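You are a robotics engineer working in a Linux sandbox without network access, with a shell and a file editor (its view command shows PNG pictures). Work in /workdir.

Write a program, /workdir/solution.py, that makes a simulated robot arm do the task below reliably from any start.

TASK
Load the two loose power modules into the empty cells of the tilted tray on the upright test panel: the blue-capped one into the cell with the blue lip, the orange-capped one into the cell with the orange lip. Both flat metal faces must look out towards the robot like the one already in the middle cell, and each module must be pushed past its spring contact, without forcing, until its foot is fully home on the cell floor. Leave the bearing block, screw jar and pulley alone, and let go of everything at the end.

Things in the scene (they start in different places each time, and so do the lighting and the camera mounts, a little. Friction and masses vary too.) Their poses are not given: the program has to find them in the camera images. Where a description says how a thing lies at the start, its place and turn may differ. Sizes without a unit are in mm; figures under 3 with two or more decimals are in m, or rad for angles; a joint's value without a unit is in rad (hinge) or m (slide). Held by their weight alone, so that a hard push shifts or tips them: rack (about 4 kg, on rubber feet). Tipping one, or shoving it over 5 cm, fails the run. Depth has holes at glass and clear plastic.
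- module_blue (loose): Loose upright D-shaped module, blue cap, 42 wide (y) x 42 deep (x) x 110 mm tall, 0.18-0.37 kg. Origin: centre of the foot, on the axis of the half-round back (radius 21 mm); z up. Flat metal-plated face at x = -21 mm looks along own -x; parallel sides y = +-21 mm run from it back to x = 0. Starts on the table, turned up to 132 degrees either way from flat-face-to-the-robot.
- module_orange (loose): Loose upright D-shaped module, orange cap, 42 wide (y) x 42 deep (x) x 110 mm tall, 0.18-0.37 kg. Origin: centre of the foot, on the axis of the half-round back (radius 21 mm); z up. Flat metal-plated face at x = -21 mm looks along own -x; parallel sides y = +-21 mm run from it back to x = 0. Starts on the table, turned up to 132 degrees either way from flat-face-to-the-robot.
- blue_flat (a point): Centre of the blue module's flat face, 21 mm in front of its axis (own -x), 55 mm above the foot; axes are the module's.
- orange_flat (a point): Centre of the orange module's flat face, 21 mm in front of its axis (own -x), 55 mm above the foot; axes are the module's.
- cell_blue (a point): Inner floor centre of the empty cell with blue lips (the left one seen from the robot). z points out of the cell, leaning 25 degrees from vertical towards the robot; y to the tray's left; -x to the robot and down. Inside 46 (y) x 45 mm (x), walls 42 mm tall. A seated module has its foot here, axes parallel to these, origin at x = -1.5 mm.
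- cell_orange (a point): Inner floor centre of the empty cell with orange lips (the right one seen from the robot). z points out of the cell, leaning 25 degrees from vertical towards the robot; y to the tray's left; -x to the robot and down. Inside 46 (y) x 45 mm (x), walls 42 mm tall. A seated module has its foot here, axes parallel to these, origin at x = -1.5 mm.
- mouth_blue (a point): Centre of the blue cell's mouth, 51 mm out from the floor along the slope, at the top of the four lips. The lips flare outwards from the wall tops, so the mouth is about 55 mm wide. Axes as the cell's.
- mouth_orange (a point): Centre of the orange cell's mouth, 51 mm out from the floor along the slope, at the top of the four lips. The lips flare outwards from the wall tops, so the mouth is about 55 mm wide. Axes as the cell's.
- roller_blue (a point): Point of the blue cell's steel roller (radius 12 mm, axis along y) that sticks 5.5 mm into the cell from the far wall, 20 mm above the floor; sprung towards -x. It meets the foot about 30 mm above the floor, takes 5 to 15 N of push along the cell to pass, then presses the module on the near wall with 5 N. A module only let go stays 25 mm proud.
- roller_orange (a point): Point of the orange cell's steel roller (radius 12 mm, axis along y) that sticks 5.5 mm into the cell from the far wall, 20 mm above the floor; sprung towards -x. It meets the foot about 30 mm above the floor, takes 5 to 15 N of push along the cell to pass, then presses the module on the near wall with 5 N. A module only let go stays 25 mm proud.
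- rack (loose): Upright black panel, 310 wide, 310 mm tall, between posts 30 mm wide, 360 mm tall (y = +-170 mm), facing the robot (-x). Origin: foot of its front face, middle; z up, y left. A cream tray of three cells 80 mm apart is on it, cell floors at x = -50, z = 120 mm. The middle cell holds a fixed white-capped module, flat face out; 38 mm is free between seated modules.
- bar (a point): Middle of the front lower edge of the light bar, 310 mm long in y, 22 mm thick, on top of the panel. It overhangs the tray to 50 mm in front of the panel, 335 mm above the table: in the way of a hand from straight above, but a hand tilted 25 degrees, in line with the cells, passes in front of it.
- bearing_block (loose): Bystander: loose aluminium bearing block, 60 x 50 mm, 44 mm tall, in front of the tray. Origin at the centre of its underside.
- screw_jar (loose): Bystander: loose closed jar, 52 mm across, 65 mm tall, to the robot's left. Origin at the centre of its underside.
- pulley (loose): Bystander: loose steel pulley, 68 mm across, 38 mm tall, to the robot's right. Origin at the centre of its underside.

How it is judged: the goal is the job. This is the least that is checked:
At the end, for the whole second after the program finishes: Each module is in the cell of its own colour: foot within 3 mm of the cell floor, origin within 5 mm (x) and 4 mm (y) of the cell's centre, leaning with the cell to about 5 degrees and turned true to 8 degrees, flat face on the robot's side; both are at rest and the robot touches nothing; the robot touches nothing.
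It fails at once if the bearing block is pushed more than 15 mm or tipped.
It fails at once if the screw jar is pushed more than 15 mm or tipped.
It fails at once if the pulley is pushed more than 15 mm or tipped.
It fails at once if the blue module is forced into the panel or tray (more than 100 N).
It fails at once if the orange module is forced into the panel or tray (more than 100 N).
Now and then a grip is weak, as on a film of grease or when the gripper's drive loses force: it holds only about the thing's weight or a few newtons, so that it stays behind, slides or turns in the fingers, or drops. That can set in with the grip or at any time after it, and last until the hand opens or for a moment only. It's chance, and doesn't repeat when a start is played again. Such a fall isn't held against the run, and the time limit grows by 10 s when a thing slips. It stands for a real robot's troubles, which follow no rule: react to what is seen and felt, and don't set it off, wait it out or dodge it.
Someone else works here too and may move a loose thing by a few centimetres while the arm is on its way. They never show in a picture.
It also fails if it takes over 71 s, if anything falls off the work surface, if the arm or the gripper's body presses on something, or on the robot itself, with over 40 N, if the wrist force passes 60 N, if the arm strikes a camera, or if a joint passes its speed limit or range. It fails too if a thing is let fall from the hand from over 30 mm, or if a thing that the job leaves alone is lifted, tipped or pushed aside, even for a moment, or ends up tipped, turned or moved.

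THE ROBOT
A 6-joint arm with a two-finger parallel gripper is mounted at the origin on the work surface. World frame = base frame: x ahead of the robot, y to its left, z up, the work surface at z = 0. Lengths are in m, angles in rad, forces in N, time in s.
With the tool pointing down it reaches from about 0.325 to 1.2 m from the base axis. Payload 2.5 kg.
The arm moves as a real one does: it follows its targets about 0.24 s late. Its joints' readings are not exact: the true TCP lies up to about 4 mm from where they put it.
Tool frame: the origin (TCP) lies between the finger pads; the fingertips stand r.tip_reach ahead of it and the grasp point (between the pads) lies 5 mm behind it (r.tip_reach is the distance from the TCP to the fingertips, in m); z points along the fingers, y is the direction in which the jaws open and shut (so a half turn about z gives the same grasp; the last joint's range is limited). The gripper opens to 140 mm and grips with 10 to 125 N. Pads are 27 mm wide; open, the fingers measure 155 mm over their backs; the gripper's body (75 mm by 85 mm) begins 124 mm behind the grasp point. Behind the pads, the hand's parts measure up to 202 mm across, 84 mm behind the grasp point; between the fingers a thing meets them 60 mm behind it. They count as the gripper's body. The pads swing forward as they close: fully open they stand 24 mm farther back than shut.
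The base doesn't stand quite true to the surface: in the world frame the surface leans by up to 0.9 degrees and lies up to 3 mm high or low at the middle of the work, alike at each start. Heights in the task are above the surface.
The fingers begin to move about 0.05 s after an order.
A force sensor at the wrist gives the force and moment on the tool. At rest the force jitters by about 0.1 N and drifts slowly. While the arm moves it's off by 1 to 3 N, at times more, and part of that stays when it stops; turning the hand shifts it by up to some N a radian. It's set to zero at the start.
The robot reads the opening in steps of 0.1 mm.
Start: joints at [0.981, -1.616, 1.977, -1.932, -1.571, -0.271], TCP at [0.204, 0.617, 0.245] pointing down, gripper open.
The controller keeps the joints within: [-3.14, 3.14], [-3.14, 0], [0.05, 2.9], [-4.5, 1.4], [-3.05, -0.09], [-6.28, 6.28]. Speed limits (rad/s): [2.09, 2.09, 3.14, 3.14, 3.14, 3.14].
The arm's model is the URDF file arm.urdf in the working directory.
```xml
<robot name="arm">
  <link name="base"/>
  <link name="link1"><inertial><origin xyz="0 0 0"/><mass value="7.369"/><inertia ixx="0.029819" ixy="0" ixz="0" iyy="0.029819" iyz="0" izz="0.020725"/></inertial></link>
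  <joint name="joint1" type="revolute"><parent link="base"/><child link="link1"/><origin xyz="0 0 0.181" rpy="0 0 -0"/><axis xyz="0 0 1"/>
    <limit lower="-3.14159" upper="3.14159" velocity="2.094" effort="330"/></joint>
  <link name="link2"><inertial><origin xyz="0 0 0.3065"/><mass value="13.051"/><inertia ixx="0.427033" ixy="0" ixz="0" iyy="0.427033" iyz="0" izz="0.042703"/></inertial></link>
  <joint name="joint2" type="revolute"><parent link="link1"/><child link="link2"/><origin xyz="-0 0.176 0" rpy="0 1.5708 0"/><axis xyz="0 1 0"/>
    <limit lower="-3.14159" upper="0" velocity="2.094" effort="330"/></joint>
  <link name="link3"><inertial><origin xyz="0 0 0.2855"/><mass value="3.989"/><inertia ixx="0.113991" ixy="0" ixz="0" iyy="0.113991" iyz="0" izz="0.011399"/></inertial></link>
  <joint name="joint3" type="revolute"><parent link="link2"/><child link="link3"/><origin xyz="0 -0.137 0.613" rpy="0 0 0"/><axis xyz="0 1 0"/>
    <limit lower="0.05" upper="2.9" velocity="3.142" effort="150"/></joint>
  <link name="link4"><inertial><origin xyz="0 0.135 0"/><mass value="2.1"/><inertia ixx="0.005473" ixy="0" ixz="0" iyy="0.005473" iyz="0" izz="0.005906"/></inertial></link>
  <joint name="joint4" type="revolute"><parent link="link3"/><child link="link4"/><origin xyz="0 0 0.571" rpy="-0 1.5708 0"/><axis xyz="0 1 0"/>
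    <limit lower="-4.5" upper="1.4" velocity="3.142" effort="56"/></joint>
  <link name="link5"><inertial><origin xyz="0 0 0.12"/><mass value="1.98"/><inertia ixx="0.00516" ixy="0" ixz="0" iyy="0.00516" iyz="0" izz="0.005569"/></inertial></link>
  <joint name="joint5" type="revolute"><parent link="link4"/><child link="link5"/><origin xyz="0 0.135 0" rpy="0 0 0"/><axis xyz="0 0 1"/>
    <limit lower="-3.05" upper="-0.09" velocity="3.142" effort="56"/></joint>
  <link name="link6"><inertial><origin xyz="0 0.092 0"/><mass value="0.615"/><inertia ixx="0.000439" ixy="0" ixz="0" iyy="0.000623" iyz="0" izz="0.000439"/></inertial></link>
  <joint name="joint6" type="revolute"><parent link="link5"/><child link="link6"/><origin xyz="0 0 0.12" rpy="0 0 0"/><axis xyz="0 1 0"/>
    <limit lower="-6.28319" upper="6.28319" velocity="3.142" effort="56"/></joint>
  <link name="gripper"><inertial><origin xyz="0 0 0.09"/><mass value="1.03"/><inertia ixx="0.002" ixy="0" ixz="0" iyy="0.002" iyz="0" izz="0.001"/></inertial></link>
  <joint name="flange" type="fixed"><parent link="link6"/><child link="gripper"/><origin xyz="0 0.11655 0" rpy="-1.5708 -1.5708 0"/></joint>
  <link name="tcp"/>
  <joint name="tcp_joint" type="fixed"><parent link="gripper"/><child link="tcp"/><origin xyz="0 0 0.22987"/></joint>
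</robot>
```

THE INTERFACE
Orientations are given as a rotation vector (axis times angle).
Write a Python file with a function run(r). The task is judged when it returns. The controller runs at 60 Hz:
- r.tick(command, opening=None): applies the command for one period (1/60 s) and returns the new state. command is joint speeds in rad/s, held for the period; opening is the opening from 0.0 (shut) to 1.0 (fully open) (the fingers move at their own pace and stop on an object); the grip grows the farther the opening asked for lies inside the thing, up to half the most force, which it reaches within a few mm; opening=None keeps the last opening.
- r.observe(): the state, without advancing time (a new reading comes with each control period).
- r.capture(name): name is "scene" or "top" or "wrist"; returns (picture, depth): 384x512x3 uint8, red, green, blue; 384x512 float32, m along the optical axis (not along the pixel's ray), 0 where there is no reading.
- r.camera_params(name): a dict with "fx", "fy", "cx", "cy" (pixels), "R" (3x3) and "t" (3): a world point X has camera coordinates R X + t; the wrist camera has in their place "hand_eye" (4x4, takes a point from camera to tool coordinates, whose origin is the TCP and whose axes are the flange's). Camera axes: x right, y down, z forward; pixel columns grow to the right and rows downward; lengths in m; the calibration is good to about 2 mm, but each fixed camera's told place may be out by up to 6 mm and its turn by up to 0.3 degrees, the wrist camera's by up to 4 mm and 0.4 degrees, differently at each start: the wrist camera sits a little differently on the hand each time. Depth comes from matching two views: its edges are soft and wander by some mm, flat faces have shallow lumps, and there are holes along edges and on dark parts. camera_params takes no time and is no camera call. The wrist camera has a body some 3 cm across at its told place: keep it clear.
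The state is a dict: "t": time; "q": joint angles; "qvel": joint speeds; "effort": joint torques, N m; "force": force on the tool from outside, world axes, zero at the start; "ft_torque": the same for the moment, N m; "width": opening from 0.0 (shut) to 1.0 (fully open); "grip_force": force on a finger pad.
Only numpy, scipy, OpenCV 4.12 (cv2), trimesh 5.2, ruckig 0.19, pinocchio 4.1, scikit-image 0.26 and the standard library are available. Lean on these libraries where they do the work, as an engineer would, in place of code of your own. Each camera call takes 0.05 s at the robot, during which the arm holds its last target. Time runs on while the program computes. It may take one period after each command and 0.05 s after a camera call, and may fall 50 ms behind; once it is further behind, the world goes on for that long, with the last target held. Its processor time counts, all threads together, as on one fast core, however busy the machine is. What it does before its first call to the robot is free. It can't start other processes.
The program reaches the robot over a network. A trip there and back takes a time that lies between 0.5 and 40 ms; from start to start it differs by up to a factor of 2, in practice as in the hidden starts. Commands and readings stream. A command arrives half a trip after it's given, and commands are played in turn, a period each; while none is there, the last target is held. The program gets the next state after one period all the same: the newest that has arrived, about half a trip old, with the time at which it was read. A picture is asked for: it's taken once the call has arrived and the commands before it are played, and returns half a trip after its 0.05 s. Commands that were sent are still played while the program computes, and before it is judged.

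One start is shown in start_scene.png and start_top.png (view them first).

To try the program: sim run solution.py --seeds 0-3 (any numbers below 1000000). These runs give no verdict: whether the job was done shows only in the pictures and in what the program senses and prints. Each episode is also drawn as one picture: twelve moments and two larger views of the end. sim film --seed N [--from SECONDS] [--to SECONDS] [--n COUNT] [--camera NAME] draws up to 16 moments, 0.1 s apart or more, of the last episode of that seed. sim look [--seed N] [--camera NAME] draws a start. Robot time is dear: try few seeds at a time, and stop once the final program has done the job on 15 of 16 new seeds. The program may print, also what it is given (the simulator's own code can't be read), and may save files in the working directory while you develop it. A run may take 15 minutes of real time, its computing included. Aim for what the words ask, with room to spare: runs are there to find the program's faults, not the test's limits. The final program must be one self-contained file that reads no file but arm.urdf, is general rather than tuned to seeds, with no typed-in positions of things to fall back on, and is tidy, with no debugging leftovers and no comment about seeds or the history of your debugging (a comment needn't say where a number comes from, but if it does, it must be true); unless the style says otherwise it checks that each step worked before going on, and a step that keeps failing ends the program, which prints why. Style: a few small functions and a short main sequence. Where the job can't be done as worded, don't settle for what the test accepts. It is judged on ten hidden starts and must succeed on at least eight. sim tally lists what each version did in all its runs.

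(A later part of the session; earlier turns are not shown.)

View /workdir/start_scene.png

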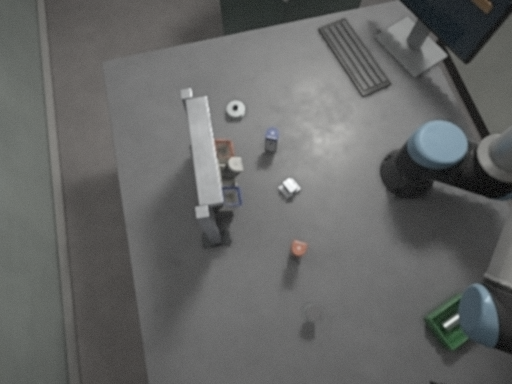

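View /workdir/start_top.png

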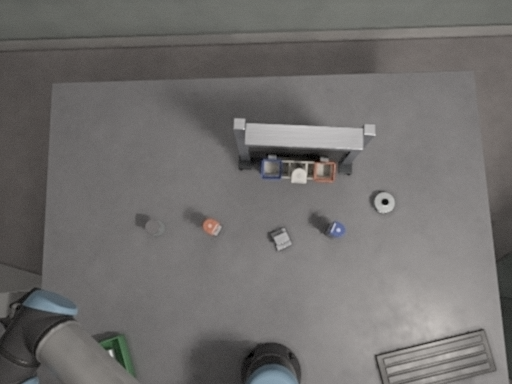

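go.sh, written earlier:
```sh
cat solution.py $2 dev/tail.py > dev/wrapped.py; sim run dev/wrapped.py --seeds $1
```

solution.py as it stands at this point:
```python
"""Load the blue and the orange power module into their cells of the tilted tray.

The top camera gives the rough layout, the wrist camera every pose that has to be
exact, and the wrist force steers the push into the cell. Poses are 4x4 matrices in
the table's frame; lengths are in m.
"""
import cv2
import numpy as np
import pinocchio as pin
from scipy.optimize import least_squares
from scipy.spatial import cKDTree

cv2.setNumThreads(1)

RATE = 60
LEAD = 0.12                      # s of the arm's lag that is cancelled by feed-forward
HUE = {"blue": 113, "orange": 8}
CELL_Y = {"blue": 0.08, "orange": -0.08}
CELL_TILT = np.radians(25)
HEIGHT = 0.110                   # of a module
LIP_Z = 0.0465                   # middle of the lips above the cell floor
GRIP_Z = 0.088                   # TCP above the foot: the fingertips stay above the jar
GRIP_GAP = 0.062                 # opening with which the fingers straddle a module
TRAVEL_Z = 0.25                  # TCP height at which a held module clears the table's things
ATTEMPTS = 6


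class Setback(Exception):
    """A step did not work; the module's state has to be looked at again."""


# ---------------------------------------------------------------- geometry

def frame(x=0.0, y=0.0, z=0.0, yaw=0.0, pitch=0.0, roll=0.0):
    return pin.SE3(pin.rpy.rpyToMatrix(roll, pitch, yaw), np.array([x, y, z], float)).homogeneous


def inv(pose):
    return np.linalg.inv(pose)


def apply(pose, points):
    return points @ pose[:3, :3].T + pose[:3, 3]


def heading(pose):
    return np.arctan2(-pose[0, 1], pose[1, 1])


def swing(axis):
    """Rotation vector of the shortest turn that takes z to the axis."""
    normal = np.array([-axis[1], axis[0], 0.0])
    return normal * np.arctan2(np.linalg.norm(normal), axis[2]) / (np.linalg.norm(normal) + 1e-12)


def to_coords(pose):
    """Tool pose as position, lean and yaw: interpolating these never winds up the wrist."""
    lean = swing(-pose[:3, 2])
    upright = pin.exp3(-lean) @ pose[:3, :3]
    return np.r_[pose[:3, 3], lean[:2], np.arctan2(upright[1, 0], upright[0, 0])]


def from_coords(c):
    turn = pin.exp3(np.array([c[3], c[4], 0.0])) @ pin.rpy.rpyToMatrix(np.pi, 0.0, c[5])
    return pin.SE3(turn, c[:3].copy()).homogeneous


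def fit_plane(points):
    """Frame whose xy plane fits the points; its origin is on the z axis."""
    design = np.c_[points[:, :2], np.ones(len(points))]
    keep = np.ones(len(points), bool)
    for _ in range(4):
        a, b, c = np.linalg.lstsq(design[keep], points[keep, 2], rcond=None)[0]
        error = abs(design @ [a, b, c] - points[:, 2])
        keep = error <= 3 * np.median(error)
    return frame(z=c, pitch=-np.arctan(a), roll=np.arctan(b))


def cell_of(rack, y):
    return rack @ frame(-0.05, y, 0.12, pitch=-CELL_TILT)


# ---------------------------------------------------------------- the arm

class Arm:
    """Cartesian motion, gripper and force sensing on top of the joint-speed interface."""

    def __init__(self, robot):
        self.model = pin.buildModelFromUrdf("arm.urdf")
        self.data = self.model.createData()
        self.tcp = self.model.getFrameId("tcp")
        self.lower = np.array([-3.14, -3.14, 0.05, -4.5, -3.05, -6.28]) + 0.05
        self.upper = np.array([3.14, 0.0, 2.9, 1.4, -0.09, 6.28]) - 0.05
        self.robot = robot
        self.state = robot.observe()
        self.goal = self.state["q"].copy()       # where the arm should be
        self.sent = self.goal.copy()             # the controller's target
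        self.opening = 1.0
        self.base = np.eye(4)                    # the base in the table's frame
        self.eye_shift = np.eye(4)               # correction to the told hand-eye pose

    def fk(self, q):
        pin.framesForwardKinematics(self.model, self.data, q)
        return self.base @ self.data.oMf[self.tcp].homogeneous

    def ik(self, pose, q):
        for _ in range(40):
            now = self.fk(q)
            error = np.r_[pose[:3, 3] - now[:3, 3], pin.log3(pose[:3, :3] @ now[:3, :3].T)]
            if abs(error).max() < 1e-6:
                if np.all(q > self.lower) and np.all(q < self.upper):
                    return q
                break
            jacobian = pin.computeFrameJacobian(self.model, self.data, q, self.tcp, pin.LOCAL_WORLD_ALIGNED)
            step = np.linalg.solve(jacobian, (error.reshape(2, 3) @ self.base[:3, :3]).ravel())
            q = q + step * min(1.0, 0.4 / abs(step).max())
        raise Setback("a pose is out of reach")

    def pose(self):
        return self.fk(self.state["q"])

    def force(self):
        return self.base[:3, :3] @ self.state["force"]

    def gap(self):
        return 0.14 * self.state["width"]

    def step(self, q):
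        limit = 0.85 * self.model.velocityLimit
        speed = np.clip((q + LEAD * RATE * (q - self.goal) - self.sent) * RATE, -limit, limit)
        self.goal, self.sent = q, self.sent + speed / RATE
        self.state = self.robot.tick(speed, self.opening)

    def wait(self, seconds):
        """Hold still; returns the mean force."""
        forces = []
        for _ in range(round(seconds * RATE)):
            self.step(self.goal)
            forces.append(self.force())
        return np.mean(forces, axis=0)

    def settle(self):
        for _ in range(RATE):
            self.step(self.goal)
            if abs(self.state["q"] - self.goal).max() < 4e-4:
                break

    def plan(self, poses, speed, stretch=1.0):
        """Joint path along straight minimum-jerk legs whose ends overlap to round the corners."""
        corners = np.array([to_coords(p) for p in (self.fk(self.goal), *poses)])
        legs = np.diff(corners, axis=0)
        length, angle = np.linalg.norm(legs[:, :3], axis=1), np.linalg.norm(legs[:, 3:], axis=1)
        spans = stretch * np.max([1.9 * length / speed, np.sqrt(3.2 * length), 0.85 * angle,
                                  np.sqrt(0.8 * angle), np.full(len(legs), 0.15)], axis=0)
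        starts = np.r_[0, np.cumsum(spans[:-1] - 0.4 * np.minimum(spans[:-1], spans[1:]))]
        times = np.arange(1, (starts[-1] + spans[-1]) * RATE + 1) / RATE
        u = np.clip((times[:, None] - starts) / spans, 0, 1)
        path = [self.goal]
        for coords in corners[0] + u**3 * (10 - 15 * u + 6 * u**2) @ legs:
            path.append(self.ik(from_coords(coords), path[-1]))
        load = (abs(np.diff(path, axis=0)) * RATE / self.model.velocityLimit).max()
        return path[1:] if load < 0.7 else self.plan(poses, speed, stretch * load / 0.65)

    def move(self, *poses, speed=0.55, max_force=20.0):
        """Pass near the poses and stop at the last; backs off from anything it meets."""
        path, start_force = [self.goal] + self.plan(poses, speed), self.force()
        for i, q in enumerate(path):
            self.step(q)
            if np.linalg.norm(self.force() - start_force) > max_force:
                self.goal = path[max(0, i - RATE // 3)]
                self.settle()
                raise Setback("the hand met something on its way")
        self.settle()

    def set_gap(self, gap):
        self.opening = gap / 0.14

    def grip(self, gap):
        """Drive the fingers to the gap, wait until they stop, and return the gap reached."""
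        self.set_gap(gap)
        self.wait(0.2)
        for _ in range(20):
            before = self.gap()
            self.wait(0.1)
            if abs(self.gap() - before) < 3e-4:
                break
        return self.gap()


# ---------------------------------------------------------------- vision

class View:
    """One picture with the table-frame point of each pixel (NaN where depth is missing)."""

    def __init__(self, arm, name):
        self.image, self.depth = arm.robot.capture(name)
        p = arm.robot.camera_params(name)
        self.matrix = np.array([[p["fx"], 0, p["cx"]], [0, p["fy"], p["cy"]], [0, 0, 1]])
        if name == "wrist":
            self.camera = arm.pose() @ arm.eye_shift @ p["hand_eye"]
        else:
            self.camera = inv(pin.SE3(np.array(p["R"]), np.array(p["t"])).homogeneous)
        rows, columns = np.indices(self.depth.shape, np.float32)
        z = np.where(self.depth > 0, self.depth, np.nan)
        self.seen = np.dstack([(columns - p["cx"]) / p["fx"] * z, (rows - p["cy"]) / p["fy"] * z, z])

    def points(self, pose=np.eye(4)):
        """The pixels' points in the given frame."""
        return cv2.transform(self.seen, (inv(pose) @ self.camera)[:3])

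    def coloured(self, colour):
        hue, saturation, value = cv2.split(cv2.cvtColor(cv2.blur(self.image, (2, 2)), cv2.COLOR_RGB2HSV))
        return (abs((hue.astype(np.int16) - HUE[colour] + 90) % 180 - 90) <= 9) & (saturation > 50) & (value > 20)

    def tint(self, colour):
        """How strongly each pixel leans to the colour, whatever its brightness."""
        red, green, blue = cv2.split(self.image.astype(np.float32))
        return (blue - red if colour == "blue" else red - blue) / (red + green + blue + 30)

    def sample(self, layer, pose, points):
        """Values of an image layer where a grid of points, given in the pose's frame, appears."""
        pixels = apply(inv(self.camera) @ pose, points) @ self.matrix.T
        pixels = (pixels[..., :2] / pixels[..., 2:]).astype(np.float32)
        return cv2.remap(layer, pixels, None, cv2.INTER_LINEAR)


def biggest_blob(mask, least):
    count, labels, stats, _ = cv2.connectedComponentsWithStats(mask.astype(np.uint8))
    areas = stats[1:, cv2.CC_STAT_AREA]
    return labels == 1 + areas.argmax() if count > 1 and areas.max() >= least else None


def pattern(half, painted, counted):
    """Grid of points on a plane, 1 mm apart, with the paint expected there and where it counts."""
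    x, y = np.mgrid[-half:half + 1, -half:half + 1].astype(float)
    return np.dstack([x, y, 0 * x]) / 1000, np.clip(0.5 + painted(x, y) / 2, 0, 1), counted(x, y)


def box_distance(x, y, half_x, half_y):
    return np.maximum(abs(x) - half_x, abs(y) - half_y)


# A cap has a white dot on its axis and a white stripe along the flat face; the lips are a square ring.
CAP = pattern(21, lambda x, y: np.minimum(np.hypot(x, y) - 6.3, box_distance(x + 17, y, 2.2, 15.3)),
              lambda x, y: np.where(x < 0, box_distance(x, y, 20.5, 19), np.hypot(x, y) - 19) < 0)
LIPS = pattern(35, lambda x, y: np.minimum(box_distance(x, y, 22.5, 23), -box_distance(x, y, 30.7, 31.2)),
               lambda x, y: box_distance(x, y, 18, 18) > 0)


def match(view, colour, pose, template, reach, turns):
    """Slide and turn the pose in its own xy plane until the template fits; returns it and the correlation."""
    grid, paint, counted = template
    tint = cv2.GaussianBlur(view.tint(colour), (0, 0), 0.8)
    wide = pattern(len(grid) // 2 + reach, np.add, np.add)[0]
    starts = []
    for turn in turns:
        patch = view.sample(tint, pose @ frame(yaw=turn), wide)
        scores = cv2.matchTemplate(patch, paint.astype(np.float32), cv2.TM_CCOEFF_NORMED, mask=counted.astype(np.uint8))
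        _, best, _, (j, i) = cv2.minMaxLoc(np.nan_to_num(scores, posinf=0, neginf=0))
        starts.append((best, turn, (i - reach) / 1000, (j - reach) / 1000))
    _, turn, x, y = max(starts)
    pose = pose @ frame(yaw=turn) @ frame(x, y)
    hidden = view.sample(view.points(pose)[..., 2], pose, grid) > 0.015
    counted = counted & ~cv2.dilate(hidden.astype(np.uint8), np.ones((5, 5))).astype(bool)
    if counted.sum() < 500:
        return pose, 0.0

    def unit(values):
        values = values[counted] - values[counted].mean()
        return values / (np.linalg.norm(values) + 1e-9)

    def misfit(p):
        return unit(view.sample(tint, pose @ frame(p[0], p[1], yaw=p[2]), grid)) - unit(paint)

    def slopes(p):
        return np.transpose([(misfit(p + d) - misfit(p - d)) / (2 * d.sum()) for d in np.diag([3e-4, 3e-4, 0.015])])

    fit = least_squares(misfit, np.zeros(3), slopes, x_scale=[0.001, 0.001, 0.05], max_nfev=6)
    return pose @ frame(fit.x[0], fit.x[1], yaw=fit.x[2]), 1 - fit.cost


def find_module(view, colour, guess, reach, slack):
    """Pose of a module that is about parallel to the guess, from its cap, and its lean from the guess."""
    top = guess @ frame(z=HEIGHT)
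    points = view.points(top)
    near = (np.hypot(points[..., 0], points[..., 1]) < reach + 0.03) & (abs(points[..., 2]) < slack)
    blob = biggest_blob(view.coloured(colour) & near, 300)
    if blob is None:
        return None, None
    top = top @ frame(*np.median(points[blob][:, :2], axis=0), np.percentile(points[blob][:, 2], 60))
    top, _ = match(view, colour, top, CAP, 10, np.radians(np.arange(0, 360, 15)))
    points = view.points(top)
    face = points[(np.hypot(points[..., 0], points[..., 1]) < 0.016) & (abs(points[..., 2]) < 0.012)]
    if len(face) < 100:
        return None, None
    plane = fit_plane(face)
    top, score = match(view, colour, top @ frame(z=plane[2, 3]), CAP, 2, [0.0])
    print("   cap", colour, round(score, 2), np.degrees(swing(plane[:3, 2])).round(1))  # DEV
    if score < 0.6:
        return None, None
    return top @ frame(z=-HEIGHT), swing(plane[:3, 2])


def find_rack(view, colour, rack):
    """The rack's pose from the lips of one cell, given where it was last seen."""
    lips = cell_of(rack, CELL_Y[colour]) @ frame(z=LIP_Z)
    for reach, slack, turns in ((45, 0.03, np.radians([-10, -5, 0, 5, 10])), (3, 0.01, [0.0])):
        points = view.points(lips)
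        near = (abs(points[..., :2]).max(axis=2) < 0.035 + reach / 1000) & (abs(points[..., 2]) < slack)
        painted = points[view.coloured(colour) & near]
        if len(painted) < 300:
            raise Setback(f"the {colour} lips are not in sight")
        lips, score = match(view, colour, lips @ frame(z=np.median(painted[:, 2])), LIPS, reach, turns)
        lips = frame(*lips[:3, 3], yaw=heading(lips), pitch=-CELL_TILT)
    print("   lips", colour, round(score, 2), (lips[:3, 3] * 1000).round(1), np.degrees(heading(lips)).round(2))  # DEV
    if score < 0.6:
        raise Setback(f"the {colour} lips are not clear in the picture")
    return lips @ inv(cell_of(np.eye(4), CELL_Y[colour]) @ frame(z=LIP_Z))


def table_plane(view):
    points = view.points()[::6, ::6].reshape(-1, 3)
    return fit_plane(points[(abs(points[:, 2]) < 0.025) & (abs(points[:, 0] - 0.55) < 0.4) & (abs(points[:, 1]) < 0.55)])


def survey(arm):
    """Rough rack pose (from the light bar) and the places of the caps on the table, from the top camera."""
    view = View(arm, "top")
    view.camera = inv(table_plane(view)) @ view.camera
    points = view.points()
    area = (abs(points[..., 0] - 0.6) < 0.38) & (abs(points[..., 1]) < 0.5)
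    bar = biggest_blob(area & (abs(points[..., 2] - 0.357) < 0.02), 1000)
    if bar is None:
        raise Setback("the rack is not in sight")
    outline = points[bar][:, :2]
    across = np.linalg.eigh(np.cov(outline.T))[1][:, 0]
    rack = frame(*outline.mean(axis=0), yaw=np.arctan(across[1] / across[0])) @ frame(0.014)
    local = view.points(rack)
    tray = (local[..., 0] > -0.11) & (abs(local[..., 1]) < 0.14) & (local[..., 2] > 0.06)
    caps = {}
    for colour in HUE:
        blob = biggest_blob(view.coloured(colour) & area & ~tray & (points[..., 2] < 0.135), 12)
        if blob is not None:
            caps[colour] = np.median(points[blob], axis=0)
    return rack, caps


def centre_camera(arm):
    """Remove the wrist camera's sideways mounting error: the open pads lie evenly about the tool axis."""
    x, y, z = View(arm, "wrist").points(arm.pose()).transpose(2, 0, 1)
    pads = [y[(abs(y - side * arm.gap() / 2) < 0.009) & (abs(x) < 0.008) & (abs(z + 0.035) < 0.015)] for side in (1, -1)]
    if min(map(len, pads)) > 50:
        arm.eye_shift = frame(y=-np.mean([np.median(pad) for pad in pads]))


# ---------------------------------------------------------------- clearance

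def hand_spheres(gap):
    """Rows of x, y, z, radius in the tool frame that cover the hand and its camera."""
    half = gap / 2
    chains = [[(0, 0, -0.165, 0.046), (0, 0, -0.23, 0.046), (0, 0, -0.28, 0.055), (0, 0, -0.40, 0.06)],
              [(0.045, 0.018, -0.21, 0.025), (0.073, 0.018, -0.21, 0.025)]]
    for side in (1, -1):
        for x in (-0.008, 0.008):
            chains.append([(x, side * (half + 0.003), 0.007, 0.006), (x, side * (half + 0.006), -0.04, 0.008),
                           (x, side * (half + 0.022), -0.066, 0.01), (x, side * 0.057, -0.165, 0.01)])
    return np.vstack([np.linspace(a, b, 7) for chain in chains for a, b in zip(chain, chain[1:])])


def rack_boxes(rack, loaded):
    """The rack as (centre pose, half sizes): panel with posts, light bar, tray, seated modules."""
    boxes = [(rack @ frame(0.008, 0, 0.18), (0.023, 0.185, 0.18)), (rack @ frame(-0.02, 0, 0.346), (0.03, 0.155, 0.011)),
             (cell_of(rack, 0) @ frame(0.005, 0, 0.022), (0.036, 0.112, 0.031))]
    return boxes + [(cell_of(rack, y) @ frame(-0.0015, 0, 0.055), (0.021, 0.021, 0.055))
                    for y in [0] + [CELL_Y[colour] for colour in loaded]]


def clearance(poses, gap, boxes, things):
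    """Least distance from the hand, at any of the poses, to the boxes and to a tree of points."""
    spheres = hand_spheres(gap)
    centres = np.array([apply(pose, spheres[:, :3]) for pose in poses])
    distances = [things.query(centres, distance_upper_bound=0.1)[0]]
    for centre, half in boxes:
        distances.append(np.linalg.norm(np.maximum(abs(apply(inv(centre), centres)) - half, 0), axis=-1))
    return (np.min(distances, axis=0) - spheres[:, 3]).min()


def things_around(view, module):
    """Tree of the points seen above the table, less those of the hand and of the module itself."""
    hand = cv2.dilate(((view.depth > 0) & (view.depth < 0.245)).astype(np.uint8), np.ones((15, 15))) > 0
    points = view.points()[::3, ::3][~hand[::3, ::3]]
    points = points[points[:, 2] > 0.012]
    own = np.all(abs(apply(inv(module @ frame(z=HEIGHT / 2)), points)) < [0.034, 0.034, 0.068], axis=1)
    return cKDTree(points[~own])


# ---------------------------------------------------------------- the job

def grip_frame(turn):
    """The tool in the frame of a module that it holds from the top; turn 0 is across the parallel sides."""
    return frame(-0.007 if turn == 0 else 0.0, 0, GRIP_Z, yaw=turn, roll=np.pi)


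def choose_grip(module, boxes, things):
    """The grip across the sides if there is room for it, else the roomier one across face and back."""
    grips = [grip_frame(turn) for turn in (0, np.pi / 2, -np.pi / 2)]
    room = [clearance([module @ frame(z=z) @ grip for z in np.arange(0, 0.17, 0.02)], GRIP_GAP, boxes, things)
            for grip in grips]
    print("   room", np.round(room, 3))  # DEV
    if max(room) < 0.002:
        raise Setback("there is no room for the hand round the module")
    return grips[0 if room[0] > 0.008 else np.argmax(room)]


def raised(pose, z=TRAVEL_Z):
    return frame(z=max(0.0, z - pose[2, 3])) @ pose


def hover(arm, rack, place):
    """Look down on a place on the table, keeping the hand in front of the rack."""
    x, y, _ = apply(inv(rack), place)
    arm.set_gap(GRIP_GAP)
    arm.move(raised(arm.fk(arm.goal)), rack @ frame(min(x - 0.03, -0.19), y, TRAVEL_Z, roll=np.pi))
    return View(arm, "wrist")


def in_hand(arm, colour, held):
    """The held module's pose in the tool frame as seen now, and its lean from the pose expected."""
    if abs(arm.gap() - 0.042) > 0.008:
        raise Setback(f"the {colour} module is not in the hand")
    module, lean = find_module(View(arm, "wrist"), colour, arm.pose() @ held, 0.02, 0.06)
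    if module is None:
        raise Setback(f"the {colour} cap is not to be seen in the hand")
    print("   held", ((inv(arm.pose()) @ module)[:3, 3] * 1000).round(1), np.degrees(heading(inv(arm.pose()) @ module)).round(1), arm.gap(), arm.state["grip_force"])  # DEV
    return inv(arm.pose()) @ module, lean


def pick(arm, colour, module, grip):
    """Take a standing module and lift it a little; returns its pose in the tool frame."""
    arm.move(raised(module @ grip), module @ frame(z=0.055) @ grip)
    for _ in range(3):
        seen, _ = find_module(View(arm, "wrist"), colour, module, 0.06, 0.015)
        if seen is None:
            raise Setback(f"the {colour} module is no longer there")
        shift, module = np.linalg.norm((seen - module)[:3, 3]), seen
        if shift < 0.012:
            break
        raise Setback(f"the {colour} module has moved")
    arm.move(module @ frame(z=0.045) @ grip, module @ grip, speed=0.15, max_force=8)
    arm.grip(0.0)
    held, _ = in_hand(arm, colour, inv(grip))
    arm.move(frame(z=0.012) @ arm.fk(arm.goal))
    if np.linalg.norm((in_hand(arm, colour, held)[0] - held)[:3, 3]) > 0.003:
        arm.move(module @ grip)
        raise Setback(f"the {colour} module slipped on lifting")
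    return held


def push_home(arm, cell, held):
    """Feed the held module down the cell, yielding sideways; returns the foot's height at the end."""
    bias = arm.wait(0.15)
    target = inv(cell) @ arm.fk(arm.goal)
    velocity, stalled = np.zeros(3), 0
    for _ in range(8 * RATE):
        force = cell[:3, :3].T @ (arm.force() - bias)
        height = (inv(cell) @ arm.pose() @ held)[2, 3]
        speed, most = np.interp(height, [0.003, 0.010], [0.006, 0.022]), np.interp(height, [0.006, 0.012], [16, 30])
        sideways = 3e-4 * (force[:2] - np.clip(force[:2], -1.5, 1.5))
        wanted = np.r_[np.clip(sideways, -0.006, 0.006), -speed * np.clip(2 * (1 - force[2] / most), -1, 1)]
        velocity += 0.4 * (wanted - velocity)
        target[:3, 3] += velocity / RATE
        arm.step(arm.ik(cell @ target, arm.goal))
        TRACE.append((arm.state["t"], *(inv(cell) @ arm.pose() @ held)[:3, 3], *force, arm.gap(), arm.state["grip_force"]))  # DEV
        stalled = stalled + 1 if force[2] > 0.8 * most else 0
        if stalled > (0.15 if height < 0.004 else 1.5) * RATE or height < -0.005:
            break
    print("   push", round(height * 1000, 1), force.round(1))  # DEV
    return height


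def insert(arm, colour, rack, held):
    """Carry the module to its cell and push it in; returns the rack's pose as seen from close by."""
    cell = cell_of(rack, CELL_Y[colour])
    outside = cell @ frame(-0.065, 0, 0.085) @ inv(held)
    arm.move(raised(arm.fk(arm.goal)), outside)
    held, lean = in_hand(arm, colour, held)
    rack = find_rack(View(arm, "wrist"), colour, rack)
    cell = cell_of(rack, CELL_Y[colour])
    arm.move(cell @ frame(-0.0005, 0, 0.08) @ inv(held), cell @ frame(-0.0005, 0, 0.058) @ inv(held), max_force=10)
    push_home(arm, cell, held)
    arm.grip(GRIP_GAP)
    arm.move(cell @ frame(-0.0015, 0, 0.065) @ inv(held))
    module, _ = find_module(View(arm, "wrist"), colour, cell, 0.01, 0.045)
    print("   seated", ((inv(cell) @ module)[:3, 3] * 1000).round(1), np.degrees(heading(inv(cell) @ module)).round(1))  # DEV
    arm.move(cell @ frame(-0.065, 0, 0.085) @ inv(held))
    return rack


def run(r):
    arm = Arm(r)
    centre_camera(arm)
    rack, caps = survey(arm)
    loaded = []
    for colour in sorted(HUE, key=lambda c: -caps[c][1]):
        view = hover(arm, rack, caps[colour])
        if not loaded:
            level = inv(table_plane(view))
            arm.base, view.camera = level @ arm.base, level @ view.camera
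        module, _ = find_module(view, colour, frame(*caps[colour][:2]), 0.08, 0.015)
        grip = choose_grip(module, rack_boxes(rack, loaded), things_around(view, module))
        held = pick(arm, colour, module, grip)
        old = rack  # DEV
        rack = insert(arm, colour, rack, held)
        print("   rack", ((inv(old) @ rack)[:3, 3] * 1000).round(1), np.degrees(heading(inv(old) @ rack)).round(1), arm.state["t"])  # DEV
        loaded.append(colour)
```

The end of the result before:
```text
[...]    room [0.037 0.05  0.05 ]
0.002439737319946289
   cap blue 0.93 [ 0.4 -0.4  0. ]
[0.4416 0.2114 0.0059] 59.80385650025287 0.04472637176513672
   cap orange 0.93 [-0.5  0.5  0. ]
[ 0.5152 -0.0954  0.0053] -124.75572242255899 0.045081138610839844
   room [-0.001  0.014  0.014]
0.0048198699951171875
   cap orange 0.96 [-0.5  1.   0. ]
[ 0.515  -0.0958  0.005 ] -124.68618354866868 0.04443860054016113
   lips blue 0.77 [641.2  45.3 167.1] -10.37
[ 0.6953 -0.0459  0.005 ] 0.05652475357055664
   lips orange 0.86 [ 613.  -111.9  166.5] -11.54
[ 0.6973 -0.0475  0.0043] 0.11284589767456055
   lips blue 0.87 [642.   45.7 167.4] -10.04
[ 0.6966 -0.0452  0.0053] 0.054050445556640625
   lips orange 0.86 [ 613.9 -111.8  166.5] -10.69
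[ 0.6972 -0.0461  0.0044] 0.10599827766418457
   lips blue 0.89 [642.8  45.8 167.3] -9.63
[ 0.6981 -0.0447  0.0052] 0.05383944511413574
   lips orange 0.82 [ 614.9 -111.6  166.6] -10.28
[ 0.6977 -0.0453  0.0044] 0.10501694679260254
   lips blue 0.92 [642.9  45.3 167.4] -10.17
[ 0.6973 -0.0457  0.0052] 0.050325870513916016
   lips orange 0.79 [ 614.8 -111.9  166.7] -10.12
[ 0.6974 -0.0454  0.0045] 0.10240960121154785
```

```bash
cd /workdir; python3 - <<'E'
s=open('solution.py').read()
s=s.replace('''    loaded = []
    for colour in sorted(HUE, key=lambda c: -caps[c][1]):
        view = hover(arm, rack, caps[colour])
        if not loaded:
            level = inv(table_plane(view))
            arm.base, view.camera = level @ arm.base, level @ view.camera
''','''    loaded = []
    arm.set_gap(GRIP_GAP)
    arm.move(rack @ frame(-0.22, 0.2, 0.27, roll=np.pi), cell_of(rack, 0.08) @ frame(-0.07, 0, 0.19, roll=np.pi))
    arm.base = inv(table_plane(View(arm, "wrist")))
    rack = find_rack(View(arm, "wrist"), "blue", rack)
    for colour in sorted(HUE, key=lambda c: -caps[c][1]):
        view = hover(arm, rack, caps[colour])
''')
open('solution.py','w').write(s)
E
sh dev/go.sh 0-1
```

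```text
seed 0: ran (37.93 s, 0.88 s of it while the program computed)
  peaks (forces smoothed over 0.04 s; joint_speed as a share of its limit): {'wrist_N': 29.04, 'joint_speed': 0.69}
  printed:
    data/r13776955.pkl
       lips blue 0.9 [642.   46.6 162.3] -10.29
       cap blue 0.92 [-0.4 -0.7  0. ]
       room [0.05  0.066 0.066]
       cap blue 0.93 [-0.7  0.6  0. ]
       cap blue 0.95 [-0.1  0.4  0. ]
       held [ 6.9  0.  88.6] 179.9 0.040033 62.602277192054316
       cap blue 0.94 [0.1 0.3 0. ]
       held [ 6.9  0.  88.6] 180.0 0.040033 61.99724851758219
       cap blue 0.94 [-0.1  0.5  0. ]
       held [ 6.9 -0.1 88.6] -179.5 0.040033 61.97040961473249
       lips blue 0.9 [642.   46.4 162.6] -10.08
       push -0.9 [-9.7  0.3 29.4]
       cap blue 0.91 [-0.2  0.6  0. ]
       seated [-1.5  0.8 -0.6] -0.3
       rack [0.3 0.1 0.3] 0.2 17.3417
       cap orange 0.93 [-0.3  1.4  0. ]
       room [0.005 0.018 0.018]
       cap orange 0.97 [ 0.7 -0.2  0. ]
       cap orange 0.99 [-0.2  0.2  0. ]
       held [ 0.1 -0.2 88.6] 89.9 0.03976700000000001 61.99609746225178
       cap orange 0.99 [0.  0.2 0. ]
       held [ 0.  -0.2 88.6] 90.0 0.03976700000000001 61.66152825113386
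       cap orange 0.96 [-0.1  0.2  0. ]
       held [-0.2 -0.2 88.6] 90.3 0.03976700000000001 61.87029095599428
       lips orange 0.79 [ 613.1 -111.8  162.8] -10.56
       push -0.4 [-10.8   3.5  29.2]
       cap orange 0.97 [0.2 0.3 0. ]
       seated [-1.8  0.6 -0. ] 0.4
       rack [-0.1 -1.3  0.2] -0.5 36.6083
seed 1: ran (31.06 s, 0.93 s of it while the program computed)
  peaks (forces smoothed over 0.04 s; joint_speed as a share of its limit): {'wrist_N': 25.65, 'joint_speed': 0.6}
  printed:
    data/r13776963.pkl
       lips blue 0.91 [547.7 126.8 163.1] 11.08
       cap blue 0.91 [0.3 1.2 0. ]
       room [0.019 0.004 0.004]
       cap blue 0.93 [0.9 0.2 0. ]
       cap blue 0.91 [0.1 0.7 0. ]
       held [ 7.   0.  88.3] -179.8 0.040166 62.9658723610919
       cap blue 0.91 [-0.   0.6  0. ]
       held [ 7.   0.  88.4] -179.7 0.040166 62.34185791458003
       cap blue 0.96 [-0.   0.7  0. ]
       held [ 7.  -0.  88.4] -179.5 0.040166 62.267285253619775
       lips blue 0.91 [547.8 126.5 163.1] 11.16
       push -0.4 [-8.8  3.2 26.2]
       cap blue 0.92 [ 0.5 -0.4  0. ]
       seated [-2.   0.2 -0.4] -0.1
       rack [ 0.1 -0.2 -0. ] 0.1 16.275
       cap orange 0.94 [0.5 0.2 0. ]
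       room [0.053 0.043 0.043]
       cap orange 0.96 [0.3 0.2 0. ]
       cap orange 0.97 [-0.   0.4  0. ]
       held [ 7.  -0.1 88.4] -179.9 0.040166 63.09326683636755
       cap orange 0.97 [-0.4  0.4  0. ]
       held [ 7.  -0.1 88.4] -179.9 0.040166 62.514185244217515
       cap orange 0.98 [-0.3  0.7  0. ]
       held [ 7.  -0.1 88.4] -179.8 0.040166 62.45854462729767
       lips orange 0.89 [577.  -31.8 162.2] 10.79
       push -0.2 [-7.6  3.6 24.4]
       cap orange 0.94 [ 0.5 -0.   0. ]
       seated [-1.9 -0.1 -0.1] 0.4
       rack [-1.5 -1.4 -0.9] -0.4 29.7
seed 0 drawn, picture: /workdir/pics/film_8_0.png
seed 1 drawn, picture: /workdir/pics/film_8_1.png
2 run
```

View /workdir/pics/film_8_0.png

```bash
cd /workdir; cat > dev/tr.py <<'E'
import pickle,sys,numpy as np,cv2
np.set_printoptions(precision=2,suppress=True,linewidth=150,threshold=100000)
shots,log,T=pickle.load(open(sys.argv[1],'rb'))
if len(sys.argv)>2:
    T=np.array(T);T[:,[1,2,3,7]]*=1000;print(T[::int(sys.argv[2])])
print([round(s[3]['t'],1) for s in shots])
ims=[]
for s in shots:
    im=s[1][0][...,::-1].copy();cv2.putText(im,f"{s[3]['t']:.1f}",(5,25),0,.9,(0,255,255),2);ims.append(cv2.resize(im,(384,288),interpolation=cv2.INTER_AREA))
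while len(ims)%5: ims.append(0*ims[0])
cv2.imwrite('dev/a.png',np.vstack([np.hstack(ims[i:i+5]) for i in range(0,len(ims),5)]))
E
python3 dev/tr.py data/r13776955.pkl 7
```

View /workdir/dev/a.png

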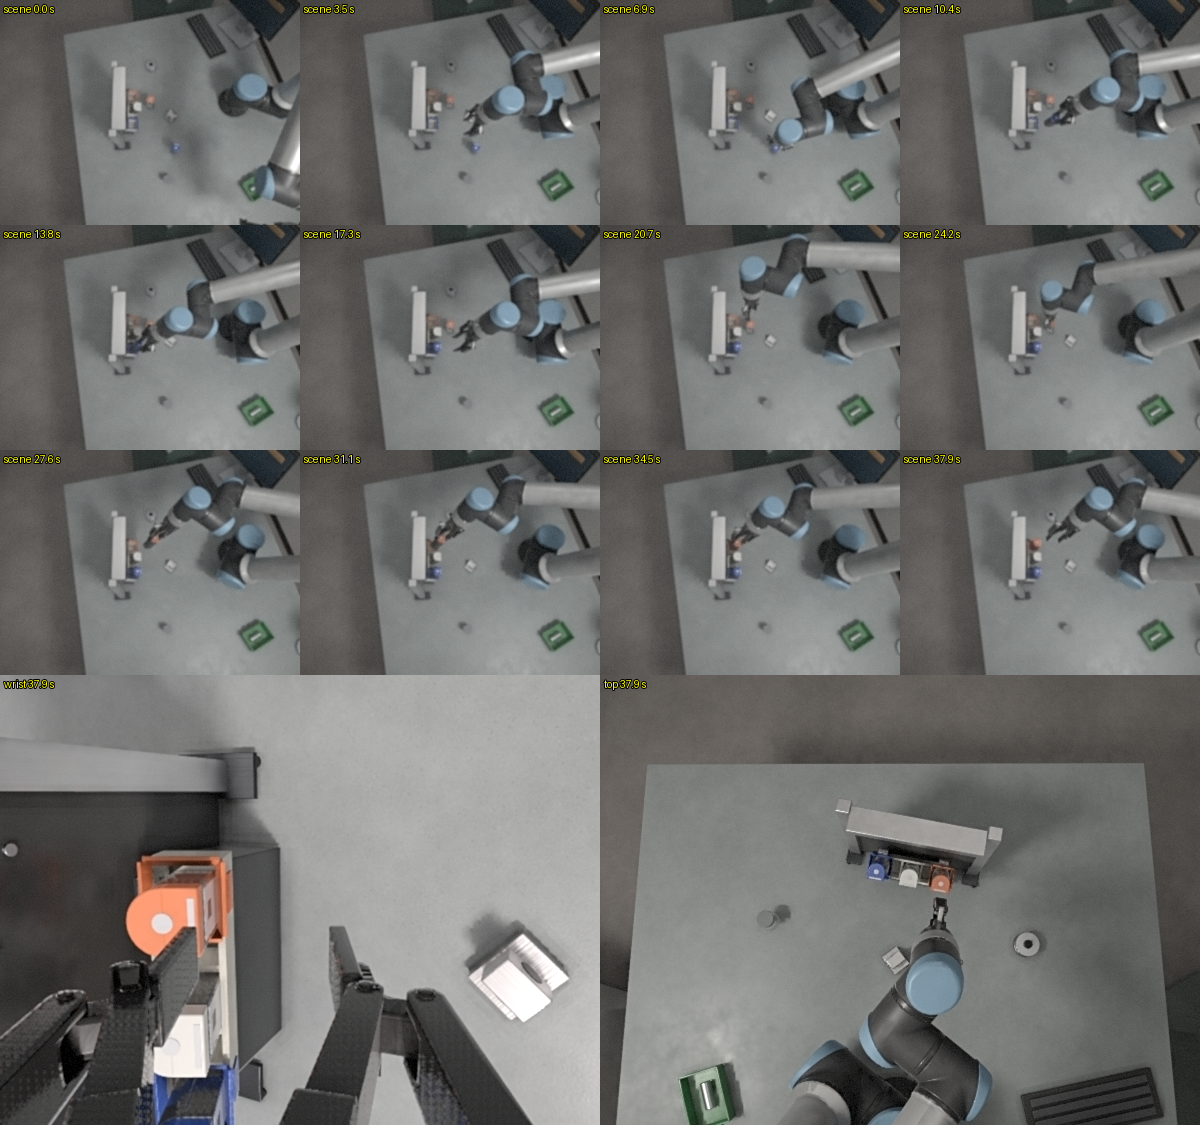

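```text
[[ 11.86  -0.92   0.01  57.75  -0.15  -0.2    0.04  40.03  61.98]
 [ 11.97  -0.86   0.01  57.46   0.2   -0.02   0.16  40.03  61.98]
 [ 12.09  -0.86   0.01  55.64  -0.04   0.18   0.    40.03  61.98]
 [ 12.21  -0.9    0.    53.22  -0.04  -0.18  -0.06  40.03  61.98]
 [ 12.32  -0.94   0.01  50.65  -0.13  -0.04   0.21  40.03  61.98]
 [ 12.44  -0.92   0.01  48.12  -0.24   0.26  -0.2   40.03  61.98]
 [ 12.56  -0.93   0.01  45.56   0.07   0.08   0.03  40.03  61.98]
 [ 12.68  -0.91   0.01  43.01   0.46   0.05   0.25  40.03  61.98]
 [ 12.79  -0.9    0.01  40.47  -0.2    0.07  -0.07  40.03  61.98]
 [ 12.91  -0.91   0.01  37.88  -0.09  -0.29   0.11  40.03  61.98]
 [ 13.03  -0.93   0.    35.3    0.43  -0.43   0.02  40.03  61.98]
 [ 13.14  -0.92   0.01  32.73   0.06  -0.14   0.33  40.03  61.98]
 [ 13.26  -0.91   0.01  30.18  -0.1   -0.13  -0.02  40.03  61.98]
 [ 13.38  -0.91   0.01  27.61  -0.08  -0.03   0.02  40.03  61.98]
 [ 13.49  -0.89   0.01  25.08  -1.67  -0.11   4.04  40.03  62.24]
 [ 13.61  -0.88   0.03  22.55  -1.39  -0.06   3.03  40.03  62.28]
 [ 13.72  -0.91   0.03  19.96  -1.07  -0.25   2.54  40.03  62.26]
 [ 13.84  -0.92   0.02  17.38  -1.04  -0.18   2.22  40.03  62.24]
 [ 13.96  -0.93   0.02  14.81  -1.39  -0.16   2.33  40.03  62.23]
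 [ 14.07  -0.93   0.02  12.25  -1.04   0.27   2.25  40.03  62.23]
 [ 14.19  -0.94   0.03   9.68  -1.2    0.14   2.24  40.03  62.22]
 [ 14.31  -0.96   0.01   7.11  -1.04   0.2    2.02  40.03  62.22]
 [ 14.43  -0.97   0.02   4.8   -0.94  -0.17   2.    40.03  62.22]
 [ 14.54  -1.     0.02   3.03  -1.03  -0.13   2.27  40.03  62.21]
 [ 14.66  -0.98   0.01   1.85  -1.25  -0.43   1.73  40.03  62.21]
 [ 14.78  -0.99   0.01   1.02  -1.15  -0.16   1.86  40.03  62.21]
 [ 14.89  -0.99   0.02   0.29  -1.18  -0.2    1.9   40.03  62.21]
 [ 15.01  -0.99   0.02  -0.41  -1.01  -0.01   1.93  40.03  62.21]
 [ 15.12  -0.62   0.05  -0.84  -5.19   0.51  16.41  40.03  63.78]
 [ 15.24  -0.19   0.07  -0.91  -9.91   0.21  30.27  40.03  64.68]
 [ 31.27  -1.04   0.11  57.58  -0.16   0.04   0.35  39.77  61.89]
 [ 31.39  -1.02   0.08  56.13  -0.15  -0.19  -0.05  39.77  61.9 ]
 [ 31.51  -1.05   0.13  53.83  -0.19  -0.17   0.5   39.77  61.9 ]
 [ 31.62  -1.06   0.13  51.32  -0.02   0.11   0.28  39.77  61.9 ]
 [ 31.74  -1.06   0.12  48.77  -0.21  -0.12   0.1   39.77  61.9 ]
 [ 31.86  -1.07   0.11  46.2   -0.17   0.04   0.07  39.77  61.9 ]
 [ 31.98  -1.06   0.11  43.64  -0.23   0.    -0.05  39.77  61.9 ]
 [ 32.09  -1.07   0.12  41.07   0.11   0.11   0.23  39.77  61.9 ]
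 [ 32.21  -1.08   0.14  38.49  -0.17  -0.08   0.23  39.77  61.89]
 [ 32.33  -1.07   0.13  35.94   0.26  -0.26  -0.59  39.77  61.9 ]
 [ 32.44  -1.06   0.12  33.38   0.07  -0.14   0.1   39.77  61.89]
 [ 32.56  -1.08   0.12  30.81  -0.09  -0.05   0.29  39.77  61.9 ]
 [ 32.67  -1.07   0.13  28.24   0.19  -0.29  -0.17  39.77  61.9 ]
 [ 32.79  -1.26   0.11  25.63  -2.77   0.02   4.01  39.77  62.23]
 [ 32.91  -1.44   0.15  22.99  -3.1   -0.27   2.84  39.77  62.18]
 [ 33.02  -1.49   0.15  20.41  -3.01  -0.23   2.15  39.77  62.15]
 [ 33.14  -1.51   0.16  17.86  -2.48   0.33   1.71  39.77  62.13]
 [ 33.26  -1.53   0.15  15.29  -1.89   0.16   1.32  39.77  62.12]
 [ 33.38  -1.51   0.14  12.76  -1.81  -0.18   1.68  39.77  62.1 ]
 [ 33.49  -1.54   0.16  10.19  -2.14   0.1    1.69  39.77  62.05]
 [ 33.61  -1.54   0.14   7.63  -1.89   0.1    1.76  39.77  61.99]
 [ 33.73  -1.54   0.14   5.26  -1.87  -0.05   1.83  39.77  61.92]
 [ 33.84  -1.53   0.13   3.4   -1.26  -0.09   1.88  39.77  61.9 ]
 [ 33.96  -1.54   0.15   2.09  -1.82  -0.13   1.84  39.77  61.9 ]
 [ 34.08  -1.53   0.14   1.21  -1.41  -0.13   1.78  39.77  61.91]
 [ 34.19  -1.53   0.15   0.47  -1.74  -0.15   2.19  39.77  61.91]
 [ 34.31  -1.44   0.14  -0.17  -3.83   0.85   8.88  39.77  62.91]
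 [ 34.42  -1.01   0.06  -0.36 -10.85   3.61  29.86  39.77  64.93]]
[0.1, 0.1, 2.8, 2.9, 4.3, 6.3, 7.7, 8.4, 10.4, 10.6, 16.5, 18.6, 21.8, 23.2, 23.9, 29.2, 29.3, 35.7]
```

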